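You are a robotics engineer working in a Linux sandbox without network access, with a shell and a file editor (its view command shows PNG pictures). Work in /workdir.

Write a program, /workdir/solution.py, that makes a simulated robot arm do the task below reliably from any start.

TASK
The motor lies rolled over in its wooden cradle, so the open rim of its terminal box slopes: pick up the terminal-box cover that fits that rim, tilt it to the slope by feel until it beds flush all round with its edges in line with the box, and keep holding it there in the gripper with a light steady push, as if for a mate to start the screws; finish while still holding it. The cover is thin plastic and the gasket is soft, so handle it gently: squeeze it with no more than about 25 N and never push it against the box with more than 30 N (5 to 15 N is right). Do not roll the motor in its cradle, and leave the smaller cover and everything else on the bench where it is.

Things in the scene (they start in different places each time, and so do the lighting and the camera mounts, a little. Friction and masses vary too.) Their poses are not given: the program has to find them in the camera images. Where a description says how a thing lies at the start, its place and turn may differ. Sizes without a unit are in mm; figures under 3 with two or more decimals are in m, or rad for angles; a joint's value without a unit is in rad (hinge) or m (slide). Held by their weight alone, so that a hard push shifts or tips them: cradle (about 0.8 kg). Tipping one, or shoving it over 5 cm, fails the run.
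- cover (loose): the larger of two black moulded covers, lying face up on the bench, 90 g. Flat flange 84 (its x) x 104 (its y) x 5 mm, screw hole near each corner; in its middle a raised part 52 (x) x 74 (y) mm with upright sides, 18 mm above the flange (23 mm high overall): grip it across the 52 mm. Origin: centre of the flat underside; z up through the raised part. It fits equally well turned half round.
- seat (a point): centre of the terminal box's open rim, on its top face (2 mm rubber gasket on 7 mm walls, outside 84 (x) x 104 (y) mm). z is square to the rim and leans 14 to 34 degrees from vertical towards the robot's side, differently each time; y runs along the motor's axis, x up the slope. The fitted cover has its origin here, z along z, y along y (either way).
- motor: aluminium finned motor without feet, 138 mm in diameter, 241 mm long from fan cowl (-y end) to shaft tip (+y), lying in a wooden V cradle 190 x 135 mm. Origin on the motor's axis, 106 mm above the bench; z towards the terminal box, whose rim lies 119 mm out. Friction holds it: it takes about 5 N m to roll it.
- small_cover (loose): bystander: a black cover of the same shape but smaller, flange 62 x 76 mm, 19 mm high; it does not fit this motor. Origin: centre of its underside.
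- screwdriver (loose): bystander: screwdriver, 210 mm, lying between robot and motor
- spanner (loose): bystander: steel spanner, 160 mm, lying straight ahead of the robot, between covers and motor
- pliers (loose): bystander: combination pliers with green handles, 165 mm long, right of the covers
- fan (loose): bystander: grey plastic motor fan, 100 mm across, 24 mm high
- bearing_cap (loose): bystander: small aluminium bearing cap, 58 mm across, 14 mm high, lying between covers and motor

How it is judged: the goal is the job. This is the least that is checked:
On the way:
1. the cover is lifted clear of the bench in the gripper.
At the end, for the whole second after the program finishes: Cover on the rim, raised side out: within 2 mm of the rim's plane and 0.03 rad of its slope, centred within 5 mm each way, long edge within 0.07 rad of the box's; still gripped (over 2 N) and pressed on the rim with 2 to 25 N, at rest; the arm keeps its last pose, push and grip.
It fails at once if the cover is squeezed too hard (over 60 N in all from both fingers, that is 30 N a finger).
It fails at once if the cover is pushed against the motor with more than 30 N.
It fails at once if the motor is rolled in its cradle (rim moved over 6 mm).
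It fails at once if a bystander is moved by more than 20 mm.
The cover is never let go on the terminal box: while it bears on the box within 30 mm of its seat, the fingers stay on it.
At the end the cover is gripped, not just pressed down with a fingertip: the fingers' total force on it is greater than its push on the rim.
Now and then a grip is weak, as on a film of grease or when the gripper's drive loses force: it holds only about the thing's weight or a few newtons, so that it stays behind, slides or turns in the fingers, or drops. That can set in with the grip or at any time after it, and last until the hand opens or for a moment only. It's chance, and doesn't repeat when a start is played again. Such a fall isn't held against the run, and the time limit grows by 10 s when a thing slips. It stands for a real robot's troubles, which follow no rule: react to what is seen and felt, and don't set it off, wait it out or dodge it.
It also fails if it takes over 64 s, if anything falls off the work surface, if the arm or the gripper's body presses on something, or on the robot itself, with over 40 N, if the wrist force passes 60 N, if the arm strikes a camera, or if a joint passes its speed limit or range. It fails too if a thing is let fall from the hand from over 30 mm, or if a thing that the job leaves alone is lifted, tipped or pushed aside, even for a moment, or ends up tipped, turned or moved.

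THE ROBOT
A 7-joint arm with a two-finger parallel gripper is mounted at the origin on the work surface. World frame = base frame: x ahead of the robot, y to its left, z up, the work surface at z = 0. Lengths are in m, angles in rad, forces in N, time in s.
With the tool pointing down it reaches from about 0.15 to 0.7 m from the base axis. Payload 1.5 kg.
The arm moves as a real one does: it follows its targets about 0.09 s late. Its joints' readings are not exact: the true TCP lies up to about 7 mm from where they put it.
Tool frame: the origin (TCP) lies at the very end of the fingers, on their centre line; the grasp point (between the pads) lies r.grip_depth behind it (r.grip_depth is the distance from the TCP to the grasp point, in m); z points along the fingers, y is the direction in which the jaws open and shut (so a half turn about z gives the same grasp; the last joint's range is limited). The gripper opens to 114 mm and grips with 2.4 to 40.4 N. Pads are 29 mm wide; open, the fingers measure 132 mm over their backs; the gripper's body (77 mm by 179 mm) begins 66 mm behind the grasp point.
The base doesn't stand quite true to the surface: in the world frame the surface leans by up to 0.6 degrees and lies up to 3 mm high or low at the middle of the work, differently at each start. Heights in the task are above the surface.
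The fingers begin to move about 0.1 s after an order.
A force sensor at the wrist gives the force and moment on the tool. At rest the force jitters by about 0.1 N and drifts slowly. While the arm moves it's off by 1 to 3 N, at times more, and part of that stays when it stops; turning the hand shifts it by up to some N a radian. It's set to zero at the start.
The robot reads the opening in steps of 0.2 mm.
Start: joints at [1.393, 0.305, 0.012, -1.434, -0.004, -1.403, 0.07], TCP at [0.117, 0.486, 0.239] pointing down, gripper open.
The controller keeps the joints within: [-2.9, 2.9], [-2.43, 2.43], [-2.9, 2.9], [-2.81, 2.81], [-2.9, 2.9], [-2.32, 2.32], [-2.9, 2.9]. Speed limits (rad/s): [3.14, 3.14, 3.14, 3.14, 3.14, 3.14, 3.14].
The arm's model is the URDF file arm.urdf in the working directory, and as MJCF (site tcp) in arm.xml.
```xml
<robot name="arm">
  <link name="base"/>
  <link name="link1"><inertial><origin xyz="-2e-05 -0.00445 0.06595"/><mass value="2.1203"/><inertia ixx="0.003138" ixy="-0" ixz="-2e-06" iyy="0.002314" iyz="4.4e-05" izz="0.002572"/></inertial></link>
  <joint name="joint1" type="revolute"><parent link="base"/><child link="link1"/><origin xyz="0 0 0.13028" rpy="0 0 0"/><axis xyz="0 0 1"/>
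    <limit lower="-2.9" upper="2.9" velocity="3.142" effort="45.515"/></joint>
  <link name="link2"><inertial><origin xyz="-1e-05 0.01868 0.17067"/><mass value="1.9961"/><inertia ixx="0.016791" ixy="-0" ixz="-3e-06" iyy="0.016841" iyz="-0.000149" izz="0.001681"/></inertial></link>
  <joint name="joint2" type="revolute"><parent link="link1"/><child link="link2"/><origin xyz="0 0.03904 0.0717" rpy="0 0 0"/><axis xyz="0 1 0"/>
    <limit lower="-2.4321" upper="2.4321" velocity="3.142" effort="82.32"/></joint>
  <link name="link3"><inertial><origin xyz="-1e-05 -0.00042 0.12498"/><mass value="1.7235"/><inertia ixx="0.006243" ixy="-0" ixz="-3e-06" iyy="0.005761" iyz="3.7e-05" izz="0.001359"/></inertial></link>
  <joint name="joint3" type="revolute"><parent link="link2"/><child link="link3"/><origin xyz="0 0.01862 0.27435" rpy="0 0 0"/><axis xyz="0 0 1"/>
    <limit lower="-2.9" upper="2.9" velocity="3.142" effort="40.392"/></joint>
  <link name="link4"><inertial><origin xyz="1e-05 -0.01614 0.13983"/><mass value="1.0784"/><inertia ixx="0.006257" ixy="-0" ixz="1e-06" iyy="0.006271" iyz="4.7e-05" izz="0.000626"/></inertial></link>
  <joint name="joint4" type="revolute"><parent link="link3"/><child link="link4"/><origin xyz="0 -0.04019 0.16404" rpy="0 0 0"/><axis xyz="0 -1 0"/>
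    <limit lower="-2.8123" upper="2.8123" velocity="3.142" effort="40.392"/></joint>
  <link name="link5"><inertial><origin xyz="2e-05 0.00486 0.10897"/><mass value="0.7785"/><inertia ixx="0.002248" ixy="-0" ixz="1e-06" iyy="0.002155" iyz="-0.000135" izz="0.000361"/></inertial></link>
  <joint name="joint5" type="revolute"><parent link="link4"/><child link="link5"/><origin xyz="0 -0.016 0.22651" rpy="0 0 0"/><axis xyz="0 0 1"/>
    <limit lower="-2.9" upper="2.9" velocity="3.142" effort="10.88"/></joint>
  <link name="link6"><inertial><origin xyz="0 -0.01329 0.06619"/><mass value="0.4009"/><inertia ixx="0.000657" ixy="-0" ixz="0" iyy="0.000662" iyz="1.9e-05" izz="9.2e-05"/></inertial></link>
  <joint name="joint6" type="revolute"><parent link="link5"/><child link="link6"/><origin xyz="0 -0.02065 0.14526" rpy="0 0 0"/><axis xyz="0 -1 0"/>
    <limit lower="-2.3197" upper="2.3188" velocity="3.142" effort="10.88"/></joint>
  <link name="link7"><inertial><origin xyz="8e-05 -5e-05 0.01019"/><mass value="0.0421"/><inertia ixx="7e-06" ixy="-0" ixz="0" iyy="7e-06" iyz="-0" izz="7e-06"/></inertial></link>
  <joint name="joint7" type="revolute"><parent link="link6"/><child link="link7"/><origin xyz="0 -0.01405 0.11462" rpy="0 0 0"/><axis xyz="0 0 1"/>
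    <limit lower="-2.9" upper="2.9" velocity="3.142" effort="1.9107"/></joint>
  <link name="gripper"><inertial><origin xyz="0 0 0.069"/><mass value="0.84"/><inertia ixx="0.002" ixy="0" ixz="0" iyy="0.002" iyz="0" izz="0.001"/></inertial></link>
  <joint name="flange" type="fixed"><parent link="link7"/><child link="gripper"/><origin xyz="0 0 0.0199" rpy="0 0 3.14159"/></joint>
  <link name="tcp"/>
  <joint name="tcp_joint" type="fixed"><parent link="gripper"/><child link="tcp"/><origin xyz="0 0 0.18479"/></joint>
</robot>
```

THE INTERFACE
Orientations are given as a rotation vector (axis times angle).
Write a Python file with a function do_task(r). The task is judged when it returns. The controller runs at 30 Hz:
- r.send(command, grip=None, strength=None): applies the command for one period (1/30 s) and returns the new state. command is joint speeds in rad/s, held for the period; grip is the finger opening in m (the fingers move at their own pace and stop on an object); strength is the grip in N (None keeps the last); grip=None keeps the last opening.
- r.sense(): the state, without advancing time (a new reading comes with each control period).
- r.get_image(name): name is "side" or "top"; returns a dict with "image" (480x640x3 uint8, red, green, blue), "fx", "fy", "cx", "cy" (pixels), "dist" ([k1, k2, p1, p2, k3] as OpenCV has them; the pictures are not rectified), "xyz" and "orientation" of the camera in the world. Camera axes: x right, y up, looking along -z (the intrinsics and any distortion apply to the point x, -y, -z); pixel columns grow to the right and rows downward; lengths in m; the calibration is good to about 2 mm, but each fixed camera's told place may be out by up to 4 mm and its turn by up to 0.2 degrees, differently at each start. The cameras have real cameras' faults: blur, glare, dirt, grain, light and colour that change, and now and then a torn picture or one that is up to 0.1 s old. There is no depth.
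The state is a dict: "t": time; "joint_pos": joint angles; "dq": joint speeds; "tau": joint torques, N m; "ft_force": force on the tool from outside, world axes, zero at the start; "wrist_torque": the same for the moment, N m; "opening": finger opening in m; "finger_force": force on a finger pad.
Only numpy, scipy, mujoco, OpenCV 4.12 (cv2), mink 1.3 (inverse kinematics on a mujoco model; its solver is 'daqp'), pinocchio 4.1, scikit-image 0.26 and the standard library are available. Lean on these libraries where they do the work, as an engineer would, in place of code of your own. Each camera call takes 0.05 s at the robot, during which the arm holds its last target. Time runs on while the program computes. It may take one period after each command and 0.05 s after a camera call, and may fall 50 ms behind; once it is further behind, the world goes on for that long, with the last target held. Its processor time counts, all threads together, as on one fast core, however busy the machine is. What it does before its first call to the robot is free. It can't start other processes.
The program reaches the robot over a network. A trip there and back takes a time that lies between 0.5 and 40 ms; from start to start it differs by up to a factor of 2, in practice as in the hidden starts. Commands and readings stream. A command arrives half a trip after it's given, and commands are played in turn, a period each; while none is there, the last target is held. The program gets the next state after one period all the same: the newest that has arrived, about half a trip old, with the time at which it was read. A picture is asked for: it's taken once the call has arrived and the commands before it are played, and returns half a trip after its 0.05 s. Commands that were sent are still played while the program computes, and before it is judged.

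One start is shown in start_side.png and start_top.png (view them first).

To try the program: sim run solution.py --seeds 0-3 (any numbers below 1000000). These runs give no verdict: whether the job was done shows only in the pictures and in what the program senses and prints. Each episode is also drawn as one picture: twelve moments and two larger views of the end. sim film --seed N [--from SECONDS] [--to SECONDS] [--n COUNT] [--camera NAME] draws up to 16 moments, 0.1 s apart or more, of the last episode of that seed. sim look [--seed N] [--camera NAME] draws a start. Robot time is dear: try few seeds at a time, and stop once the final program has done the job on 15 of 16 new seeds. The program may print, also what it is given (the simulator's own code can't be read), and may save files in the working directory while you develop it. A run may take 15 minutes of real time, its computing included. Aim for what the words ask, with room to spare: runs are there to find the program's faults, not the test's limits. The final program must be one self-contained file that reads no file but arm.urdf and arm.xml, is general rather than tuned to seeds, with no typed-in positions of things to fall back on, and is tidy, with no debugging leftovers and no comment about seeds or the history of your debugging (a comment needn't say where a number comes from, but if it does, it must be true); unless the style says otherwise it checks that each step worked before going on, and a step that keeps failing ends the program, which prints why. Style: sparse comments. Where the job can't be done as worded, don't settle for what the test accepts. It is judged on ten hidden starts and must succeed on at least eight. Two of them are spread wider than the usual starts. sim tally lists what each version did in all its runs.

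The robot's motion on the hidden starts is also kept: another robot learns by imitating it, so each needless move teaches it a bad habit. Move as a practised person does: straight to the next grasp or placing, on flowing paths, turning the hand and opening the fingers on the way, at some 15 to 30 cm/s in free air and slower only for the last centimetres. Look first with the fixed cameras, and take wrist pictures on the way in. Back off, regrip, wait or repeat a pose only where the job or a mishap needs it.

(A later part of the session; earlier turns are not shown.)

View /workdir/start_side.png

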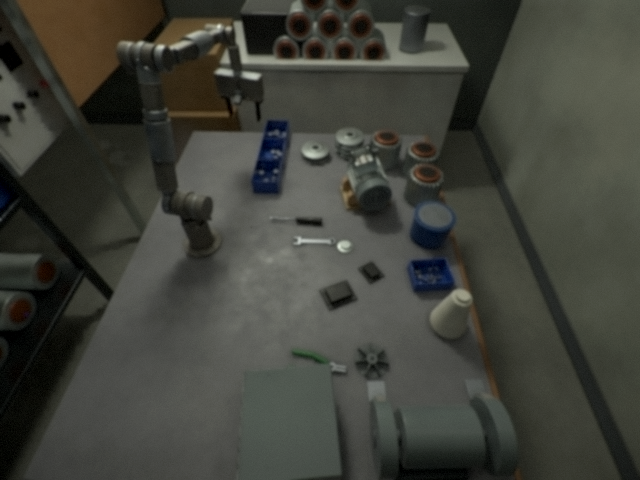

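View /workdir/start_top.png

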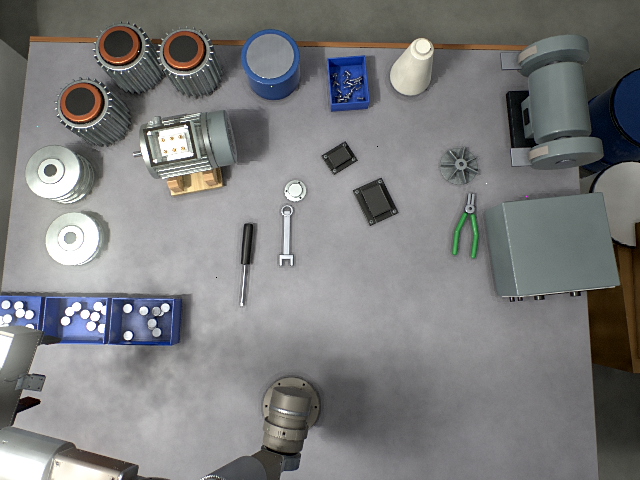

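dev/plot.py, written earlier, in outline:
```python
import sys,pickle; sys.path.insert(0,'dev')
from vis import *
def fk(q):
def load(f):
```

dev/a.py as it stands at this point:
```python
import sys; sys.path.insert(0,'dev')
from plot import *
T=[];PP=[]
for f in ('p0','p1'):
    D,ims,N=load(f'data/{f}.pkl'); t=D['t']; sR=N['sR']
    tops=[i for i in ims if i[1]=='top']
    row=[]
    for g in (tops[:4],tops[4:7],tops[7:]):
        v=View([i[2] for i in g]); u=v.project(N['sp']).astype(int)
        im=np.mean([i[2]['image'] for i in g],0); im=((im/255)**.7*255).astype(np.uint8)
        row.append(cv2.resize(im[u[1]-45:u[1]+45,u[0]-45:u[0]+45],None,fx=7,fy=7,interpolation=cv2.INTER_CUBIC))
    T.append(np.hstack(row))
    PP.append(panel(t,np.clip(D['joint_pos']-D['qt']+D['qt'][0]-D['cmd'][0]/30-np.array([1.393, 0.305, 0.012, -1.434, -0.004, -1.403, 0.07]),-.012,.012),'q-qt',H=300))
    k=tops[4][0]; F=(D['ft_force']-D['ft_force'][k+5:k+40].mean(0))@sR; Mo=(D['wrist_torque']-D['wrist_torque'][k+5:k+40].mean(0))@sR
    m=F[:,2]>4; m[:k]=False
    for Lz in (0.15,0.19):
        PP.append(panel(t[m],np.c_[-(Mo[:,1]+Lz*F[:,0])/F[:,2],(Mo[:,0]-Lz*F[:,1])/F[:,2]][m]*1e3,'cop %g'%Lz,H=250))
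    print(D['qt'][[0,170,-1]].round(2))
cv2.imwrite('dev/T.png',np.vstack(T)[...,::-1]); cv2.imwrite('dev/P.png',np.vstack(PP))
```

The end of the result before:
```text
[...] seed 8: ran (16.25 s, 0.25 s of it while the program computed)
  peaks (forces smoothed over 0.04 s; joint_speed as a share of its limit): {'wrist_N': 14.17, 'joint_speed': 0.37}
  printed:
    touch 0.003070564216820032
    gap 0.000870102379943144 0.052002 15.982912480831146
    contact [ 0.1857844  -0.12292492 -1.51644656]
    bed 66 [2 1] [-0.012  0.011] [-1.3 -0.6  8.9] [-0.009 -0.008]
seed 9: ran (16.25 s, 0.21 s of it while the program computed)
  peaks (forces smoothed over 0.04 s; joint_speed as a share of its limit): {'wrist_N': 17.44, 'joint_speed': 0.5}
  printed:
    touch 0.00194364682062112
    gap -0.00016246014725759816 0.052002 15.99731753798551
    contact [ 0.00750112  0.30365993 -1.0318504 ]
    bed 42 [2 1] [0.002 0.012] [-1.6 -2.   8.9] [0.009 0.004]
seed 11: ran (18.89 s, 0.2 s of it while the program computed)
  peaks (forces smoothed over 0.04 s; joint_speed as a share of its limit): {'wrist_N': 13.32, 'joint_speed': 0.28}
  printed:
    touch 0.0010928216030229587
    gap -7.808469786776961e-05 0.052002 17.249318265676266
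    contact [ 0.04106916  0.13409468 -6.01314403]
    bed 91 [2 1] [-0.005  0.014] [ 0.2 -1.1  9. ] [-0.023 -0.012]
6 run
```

```bash
cd /workdir; cat > dev/a.py <<'E'
import sys; sys.path.insert(0,'dev')
from plot import *
T=[];PP=[];P2=[]
for f in (2,3,6,8,9,11):
    D,ims,N=load(f'data/q{f}.pkl'); t=D['t']; sR=N['sR']
    tops=[i for i in ims if i[1]=='top']
    row=[]
    for g in (tops[4:8],tops[8:12],tops[12:16],tops[16:]):
        v=View([i[2] for i in g]); u=v.project(N['sp']+sR@[0,-.035,0]).astype(int)
        im=np.mean([i[2]['image'] for i in g],0); im=((im/255)**.7*255).astype(np.uint8)
        row.append(cv2.resize(im[u[1]-36:u[1]+36,u[0]-36:u[0]+44],None,fx=4,fy=4,interpolation=cv2.INTER_CUBIC))
    T.append(np.vstack(row))
    k=N['k0']; F=(D['ft_force']-N['w0'][:3])@sR; Mo=(D['wrist_torque']-N['w0'][3:])@sR; Lz=.19
    s=slice(k-10,None); Fz=np.maximum(F[:,2],3)
    PP.append(np.hstack([panel(t[s],np.c_[-(Mo[:,1]+Lz*F[:,0])/Fz*1e3,(Mo[:,0]-Lz*F[:,1])/Fz*1e3][s],'cop',H=250,W=480),panel(t[s],F[s],'F',H=250,W=480),
      panel(t[s],np.array([np.r_[rotvec(sR.T@R@D['R'][k].T@sR)[:2],rotvec(sR.T@Rc@D['R'][k].T@sR)[:2]] for R,Rc in zip(D['Rm'],D['R'])])[s],'rot',H=250,W=480),panel(t[s],((D['pm']-D['pm'][k])@sR*1e3)[s],'pos',H=250,W=480)]))
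    j=np.argmax(D['finger_force']>.7); s=slice(j-15,j+32)
    P2.append(np.hstack([panel(t[s],np.c_[D['pm'][:,2],D['p'][:,2]][s]*1e3,'z',H=250,W=480),panel(t[s],D['ft_force'][s],'F',H=250,W=480),panel(t[s],D['finger_force'][s],'ff',H=250,W=480),panel(t[s],(D['pm']-D['p'])[s,:2]*1e3,'xy',H=250,W=480)]))
cv2.imwrite('dev/T.png',np.hstack(T)[...,::-1]); cv2.imwrite('dev/P.png',np.vstack(PP)); cv2.imwrite('dev/P0.png',np.vstack(P2))
E
python dev/a.py
```

View /workdir/dev/T.png

View /workdir/dev/P.png

View /workdir/dev/P0.png

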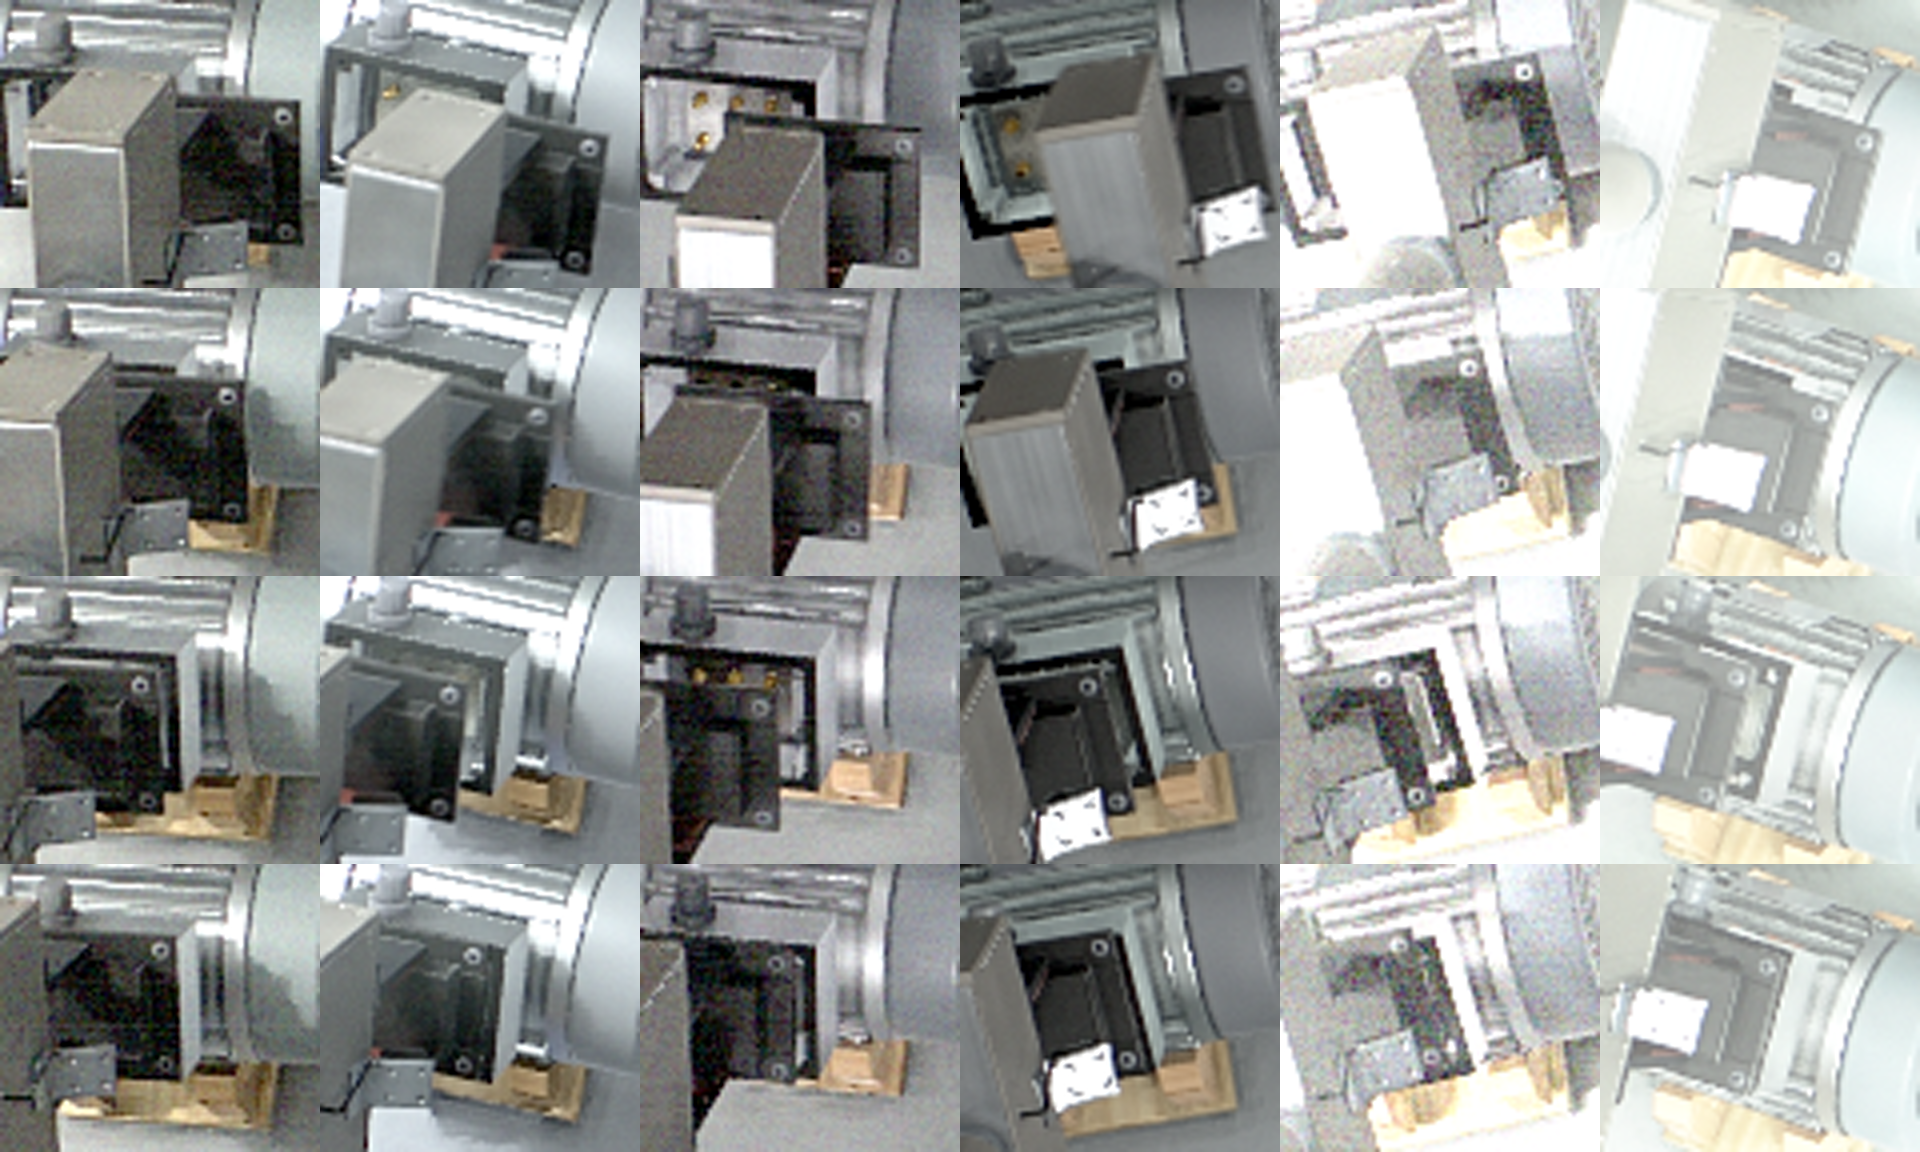

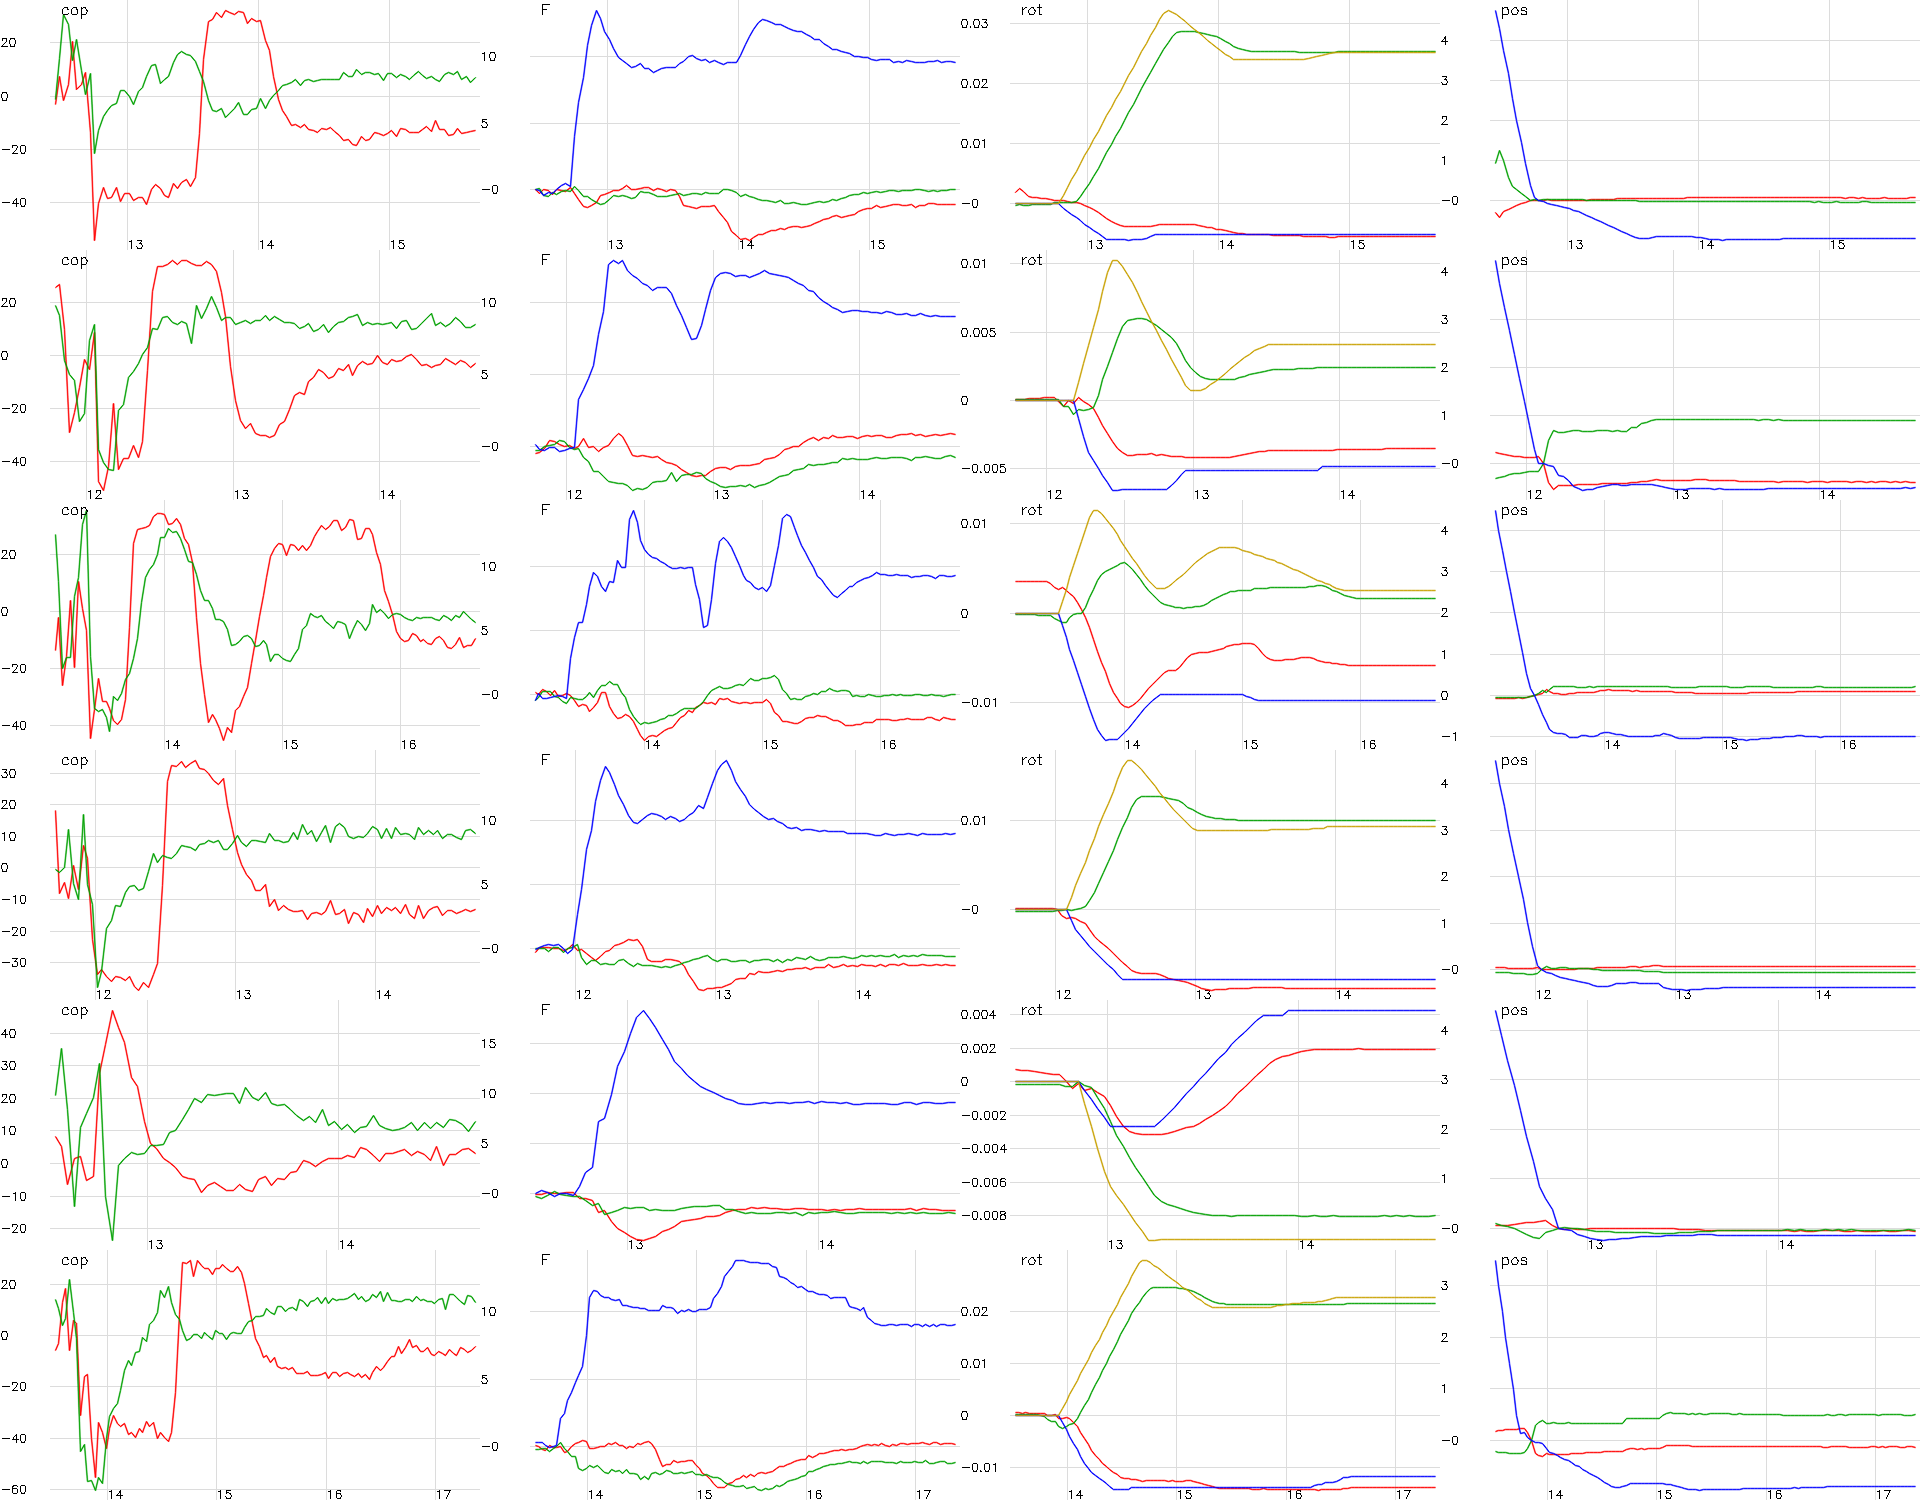

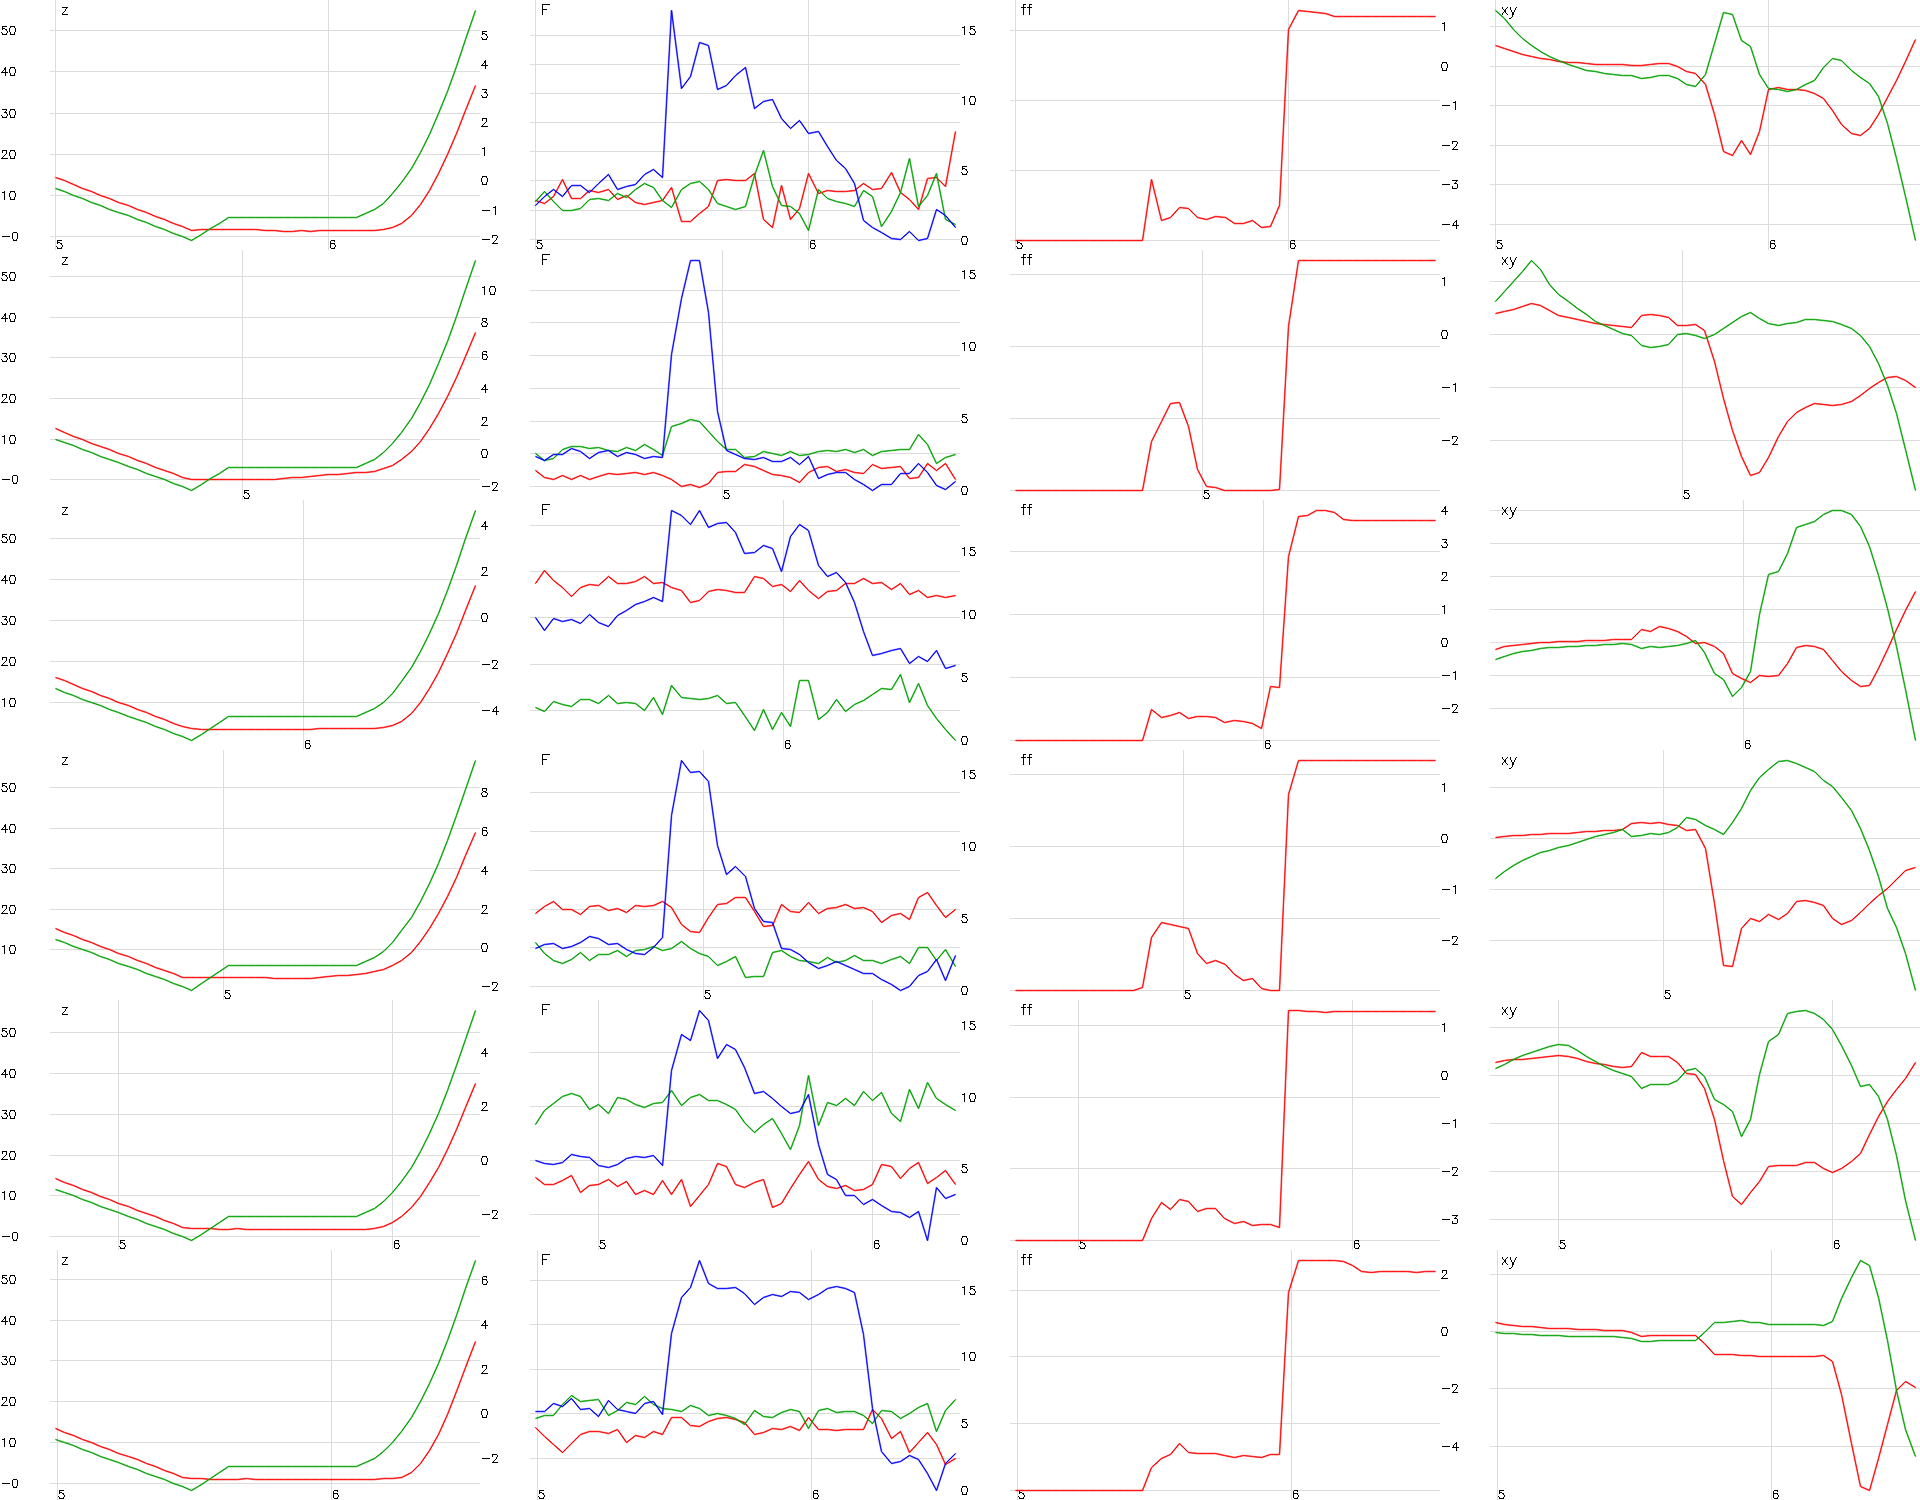

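```bash
cd /workdir; cat > dev/a.py <<'E'
import sys; sys.path.insert(0,'dev')
from plot import *
A=[]
g=np.mgrid[-60:60.1:.25,-60:60.1:.25]*1e-3
for k in range(12):
    s,ims=pickle.load(open(f'data/s{k}.pkl','rb')); v=View(ims['top']); p,R=cover_pose(*find_cover(v)[1])
    a=v.sample(v.grey,p+np.stack([g[0],g[1],g[0]*0+.005],-1)@R.T); lo=np.median(a[150:330,150:330]); a=(a-lo)/(np.median(a[:20])-lo); A.append(a)
a=np.mean(A,0); b=(a+a[::-1]+a[:,::-1]+a[::-1,::-1])/4
cv2.imwrite('dev/T.png',np.clip(np.hstack([a,b])*300+50,0,255))
best=max(((np.mean(b[abs(np.hypot(g[0]-x,g[1]-y)-.003)<.0005])-2*0*b.min(),x,y) for x in np.arange(.031,.037,.00025) for y in np.arange(.041,.047,.00025))); print(best)
rr=np.hypot(g[0]-best[1],g[1]-best[2]); print([(r_,round(b[abs(rr-r_*1e-3)<.0003].mean(),2)) for r_ in np.arange(0,9,.5).tolist()])
for f in (2,3,6,8,9,11):
    D,ims,N=load(f'data/q{f}.pkl'); i,j=np.unravel_index(abs(D['cmd']).argmax(),D['cmd'].shape); print(f,D['t'][i],j,D['qt'][i].round(2),D['qt'][-1].round(2))
E
python dev/a.py
```

View /workdir/dev/T.png

```text
(np.float32(0.38073593), np.float64(0.0335), np.float64(0.043500000000000004))
[(0.0, np.float32(0.12)), (0.5, np.float32(0.14)), (1.0, np.float32(0.19)), (1.5, np.float32(0.25)), (2.0, np.float32(0.32)), (2.5, np.float32(0.37)), (3.0, np.float32(0.39)), (3.5, np.float32(0.36)), (4.0, np.float32(0.29)), (4.5, np.float32(0.2)), (5.0, np.float32(0.1)), (5.5, np.float32(0.01)), (6.0, np.float32(-0.07)), (6.5, np.float32(-0.11)), (7.0, np.float32(-0.13)), (7.5, np.float32(-0.13)), (8.0, np.float32(-0.1)), (8.5, np.float32(-0.05))]
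2 7.2667 3 [-0.08  0.48  0.01 -1.29 -0.06 -1.16 -1.06] [ 0.75  0.24  0.01 -1.78 -0.57 -0.8  -0.43]
3 6.8833 6 [-0.06 -0.26  0.37 -2.1  -0.15 -0.85 -1.1 ] [ 0.8   0.15  0.01 -1.9  -0.61 -0.88 -0.23]
6 7.9917 6 [-0.06 -0.06  0.01 -1.92  0.08 -0.8   1.27] [-0.02 -0.11  0.84 -2.17 -0.57 -0.76  2.85]
8 6.9833 6 [ 0.18 -0.06  0.01 -1.91  0.01 -0.76 -1.6 ] [ 0.66  0.1   0.01 -1.94 -0.42 -0.64 -0.83]
9 7.7333 6 [ 0.23 -0.01  0.01 -1.83 -0.02 -0.86 -1.56] [ 0.76  0.13  0.01 -1.87 -0.39 -0.75 -0.76]
11 2.1583 0 [ 0.48 -0.12 -0.   -1.94 -0.   -1.32 -0.54] [ 0.6   0.58  0.01 -1.13 -0.27 -1.26 -0.58]
[ WARN:0@1.729] global loadsave.cpp:1063 imwrite_ Unsupported depth image for selected encoder is fallbacked to CV_8U.
```

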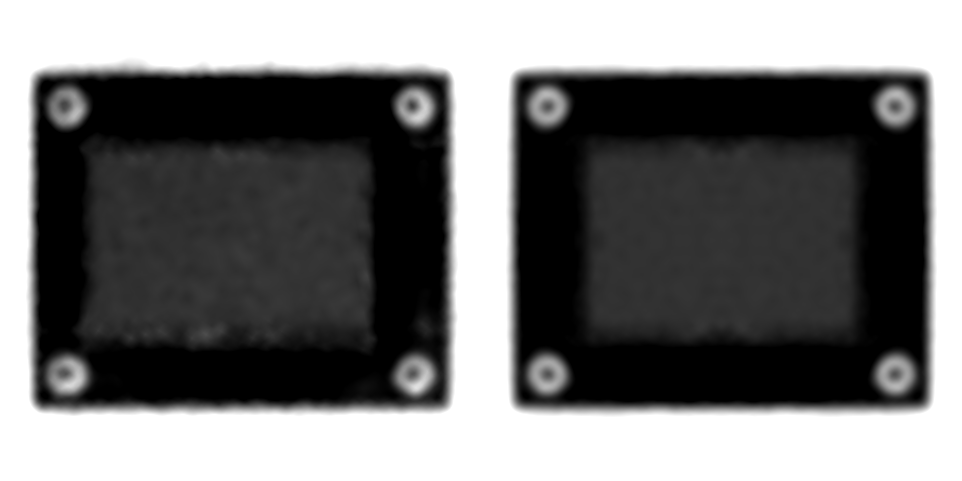

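```bash
cd /workdir; cat >> dev/vis.py <<'E'


def find_held_cover(view, position, axes, reach=0.016, pitch=0.0005):
    """Locate the cover near a pose by the bright screw-hole rings at its end nearer the camera."""
    def grid(half):
        steps = np.arange(-round(half / pitch), round(half / pitch) + 1) * pitch
        return np.stack(np.meshgrid(steps, steps, [0.0], indexing="ij"), -1)[:, :, 0]

    radius = np.linalg.norm(grid(0.007), axis=-1)
    ring = np.exp(-0.5 * ((radius - 0.003) / 0.0014) ** 2)
    mask = (radius < 0.0072).astype(np.float32)
    ring = ((ring - ring[mask > 0].mean()) * mask).astype(np.float32)
    end = np.sign((view.eye - position) @ axes[:, 1])
    scores = []
    for side in (-1, 1):
        patch = view.sample(view.grey, position + (grid(reach + 0.007) + HOLE * [side, end, 1]) @ axes.T)
        patch = (patch - patch.mean()).astype(np.float32)
        product, total, squares = (cv2.matchTemplate(a, b, cv2.TM_CCORR) for a, b in ((patch, ring), (patch, mask), (patch ** 2, mask)))
        spread = np.sqrt(np.maximum(squares - total ** 2 / mask.sum(), 0) + mask.sum() * 1.5 ** 2)
        scores.append(np.maximum(product / spread / np.linalg.norm(ring), 0))
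    return scores, grid(reach)
HOLE=np.array([0.0335,0.0435,FLANGE])
E
cat > dev/a.py <<'E'
import sys; sys.path.insert(0,'dev')
from plot import *
T=[]
for f in ('p0','p1','q2','q3','q6','q8','q9','q11'):
    D,ims,N=load(f'data/{f}.pkl'); sR=N['sR']; gap=N.get('gap',0)
    tops=[i for i in ims if i[1]=='top']; row=[]
    for g in ((tops[4:8],tops[8:12],tops[12:16],tops[16:]) if f[0]=='q' else (tops[4:7],)*3+(tops[7:],)):
        v=View([i[2] for i in g]); k=g[0][0]-1; R=D['Rm'][k]@FLIP; 
        if R[0,0]<0: R=R@np.diag([-1,-1,1])
        p=D['pm'][k]-R[:,2]*(.005+gap)
        S,G=find_held_cover(v,p,R); out=[]
        for s in S+[S[0]**3+S[1]**3]:
            i=np.unravel_index(s.argmax(),s.shape); s2=s.copy(); s2[np.linalg.norm(G-G[i],axis=-1)<.004]=0
            out.append('%.2f/%.2f (%5.1f %5.1f)'%(s[i],s2.max(),*G[i][:2]*1e3))
        print(f,*out,sep=' | '); row.append(np.hstack(S))
    T.append(np.hstack(row))
cv2.imwrite('dev/T.png',cv2.resize((np.vstack(T)**2*255).astype(np.uint8),None,fx=2,fy=2))
E
python dev/a.py
```

```text
Traceback (most recent call last):
  File "/workdir/dev/a.py", line 8, in <module>
    v=View([i[2] for i in g]); k=g[0][0]-1; R=D['Rm'][k]@FLIP;
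                                                         ^^^^
NameError: name 'FLIP' is not defined
```

```bash
cd /workdir; sed -i '2a FLIP = np.array([[0, 1, 0], [1, 0, 0], [0, 0, -1.0]])' dev/a.py; python dev/a.py
```

```text
p0 | 0.84/0.50 (  4.5  -0.5) | 0.59/0.55 (  7.5  -3.0) | 0.66/0.20 (  4.5  -0.5)
p0 | 0.84/0.50 (  4.5  -0.5) | 0.59/0.55 (  7.5  -3.0) | 0.66/0.20 (  4.5  -0.5)
p0 | 0.84/0.50 (  4.5  -0.5) | 0.59/0.55 (  7.5  -3.0) | 0.66/0.20 (  4.5  -0.5)
p0 | 0.88/0.46 (  4.5   0.0) | 0.71/0.55 (  4.5  -0.5) | 1.03/0.20 (  4.5   0.0)
p1 | 0.88/0.48 (  1.5   7.0) | 0.90/0.56 (  2.5   6.5) | 1.32/0.22 (  2.0   6.5)
p1 | 0.88/0.48 (  1.5   7.0) | 0.90/0.56 (  2.5   6.5) | 1.32/0.22 (  2.0   6.5)
p1 | 0.88/0.48 (  1.5   7.0) | 0.90/0.56 (  2.5   6.5) | 1.32/0.22 (  2.0   6.5)
p1 | 0.87/0.50 (  3.0   7.5) | 0.94/0.59 (  3.0   7.0) | 1.43/0.29 (  3.0   7.0)
q2 | 0.89/0.65 (  7.5  -3.0) | 0.84/0.51 (  7.5  -3.0) | 1.31/0.31 (  7.5  -3.0)
q2 | 0.83/0.67 (  7.0  -3.0) | 0.79/0.56 (  7.0  -3.0) | 1.06/0.30 (  7.0  -3.0)
q2 | 0.82/0.45 (  7.0  -3.5) | 0.87/0.46 (  7.0  -2.5) | 1.19/0.10 (  7.0  -3.0)
q2 | 0.85/0.58 (  6.5  -2.5) | 0.89/0.43 (  7.0  -2.5) | 1.27/0.19 (  7.0  -2.5)
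q3 | 0.86/0.37 (  2.5   6.0) | 0.84/0.39 (  2.5   6.0) | 1.23/0.08 (  2.5   6.0)
q3 | 0.79/0.55 (  2.5   6.0) | 0.81/0.46 (  3.0   5.0) | 1.01/0.17 (  2.5   5.5)
q3 | 0.84/0.65 (  1.5   6.5) | 0.82/0.59 (  1.5   7.0) | 1.15/0.34 (  1.5   7.0)
q3 | 0.89/0.53 (  1.0   8.0) | 0.83/0.49 (  1.0   8.0) | 1.27/0.18 (  1.0   8.0)
q6 | 0.83/0.51 ( -1.0   9.0) | 0.82/0.47 ( -1.0   9.0) | 1.12/0.13 ( -1.0   9.0)
q6 | 0.82/0.50 ( -1.5   9.5) | 0.79/0.61 ( -1.5   9.0) | 0.99/0.26 ( -1.5   9.5)
q6 | 0.84/0.57 ( -3.0  10.0) | 0.83/0.62 ( -2.5  10.5) | 1.13/0.25 ( -3.0  10.5)
q6 | 0.78/0.57 ( -2.0   9.5) | 0.71/0.50 ( -2.5   9.5) | 0.81/0.18 ( -2.0   9.5)
q8 | 0.47/0.44 (  8.0   6.5) | 0.88/0.52 (  4.5   2.0) | 0.68/0.16 (  4.5   2.0)
q8 | 0.54/0.52 (-16.0  -6.0) | 0.88/0.47 (  4.5   3.0) | 0.68/0.16 (  4.5   3.0)
q8 | 0.89/0.60 (  3.5   5.0) | 0.88/0.58 (  3.5   4.5) | 1.37/0.36 (  3.5   4.5)
q8 | 0.88/0.50 (  3.5   5.0) | 0.88/0.55 (  4.0   4.5) | 1.34/0.23 (  4.0   4.5)
q9 | 0.49/0.48 (-16.0  14.5) | 0.88/0.53 (  9.0  10.5) | 0.73/0.15 (  8.5  10.5)
q9 | 0.49/0.45 (  8.5  11.0) | 0.87/0.54 (  9.0  11.0) | 0.77/0.16 (  9.0  11.0)
q9 | 0.88/0.52 (  7.5  12.0) | 0.76/0.67 (  8.5  11.0) | 0.97/0.30 (  8.0  11.5)
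q9 | 0.81/0.61 (  8.5  11.5) | 0.72/0.47 (  8.5  11.5) | 0.90/0.25 (  8.5  11.5)
q11 | 0.80/0.50 ( -4.0   3.5) | 0.84/0.67 ( -4.0   3.5) | 1.11/0.30 ( -4.0   3.5)
q11 | 0.74/0.43 ( -4.0   3.5) | 0.85/0.58 ( -4.0   3.5) | 1.02/0.20 ( -4.0   3.5)
q11 | 0.78/0.58 ( -4.5   3.5) | 0.80/0.59 ( -4.0   3.0) | 0.94/0.21 ( -4.5   3.5)
q11 | 0.70/0.46 ( -4.5   4.0) | 0.83/0.51 ( -4.5   3.5) | 0.91/0.14 ( -4.5   3.5)
```

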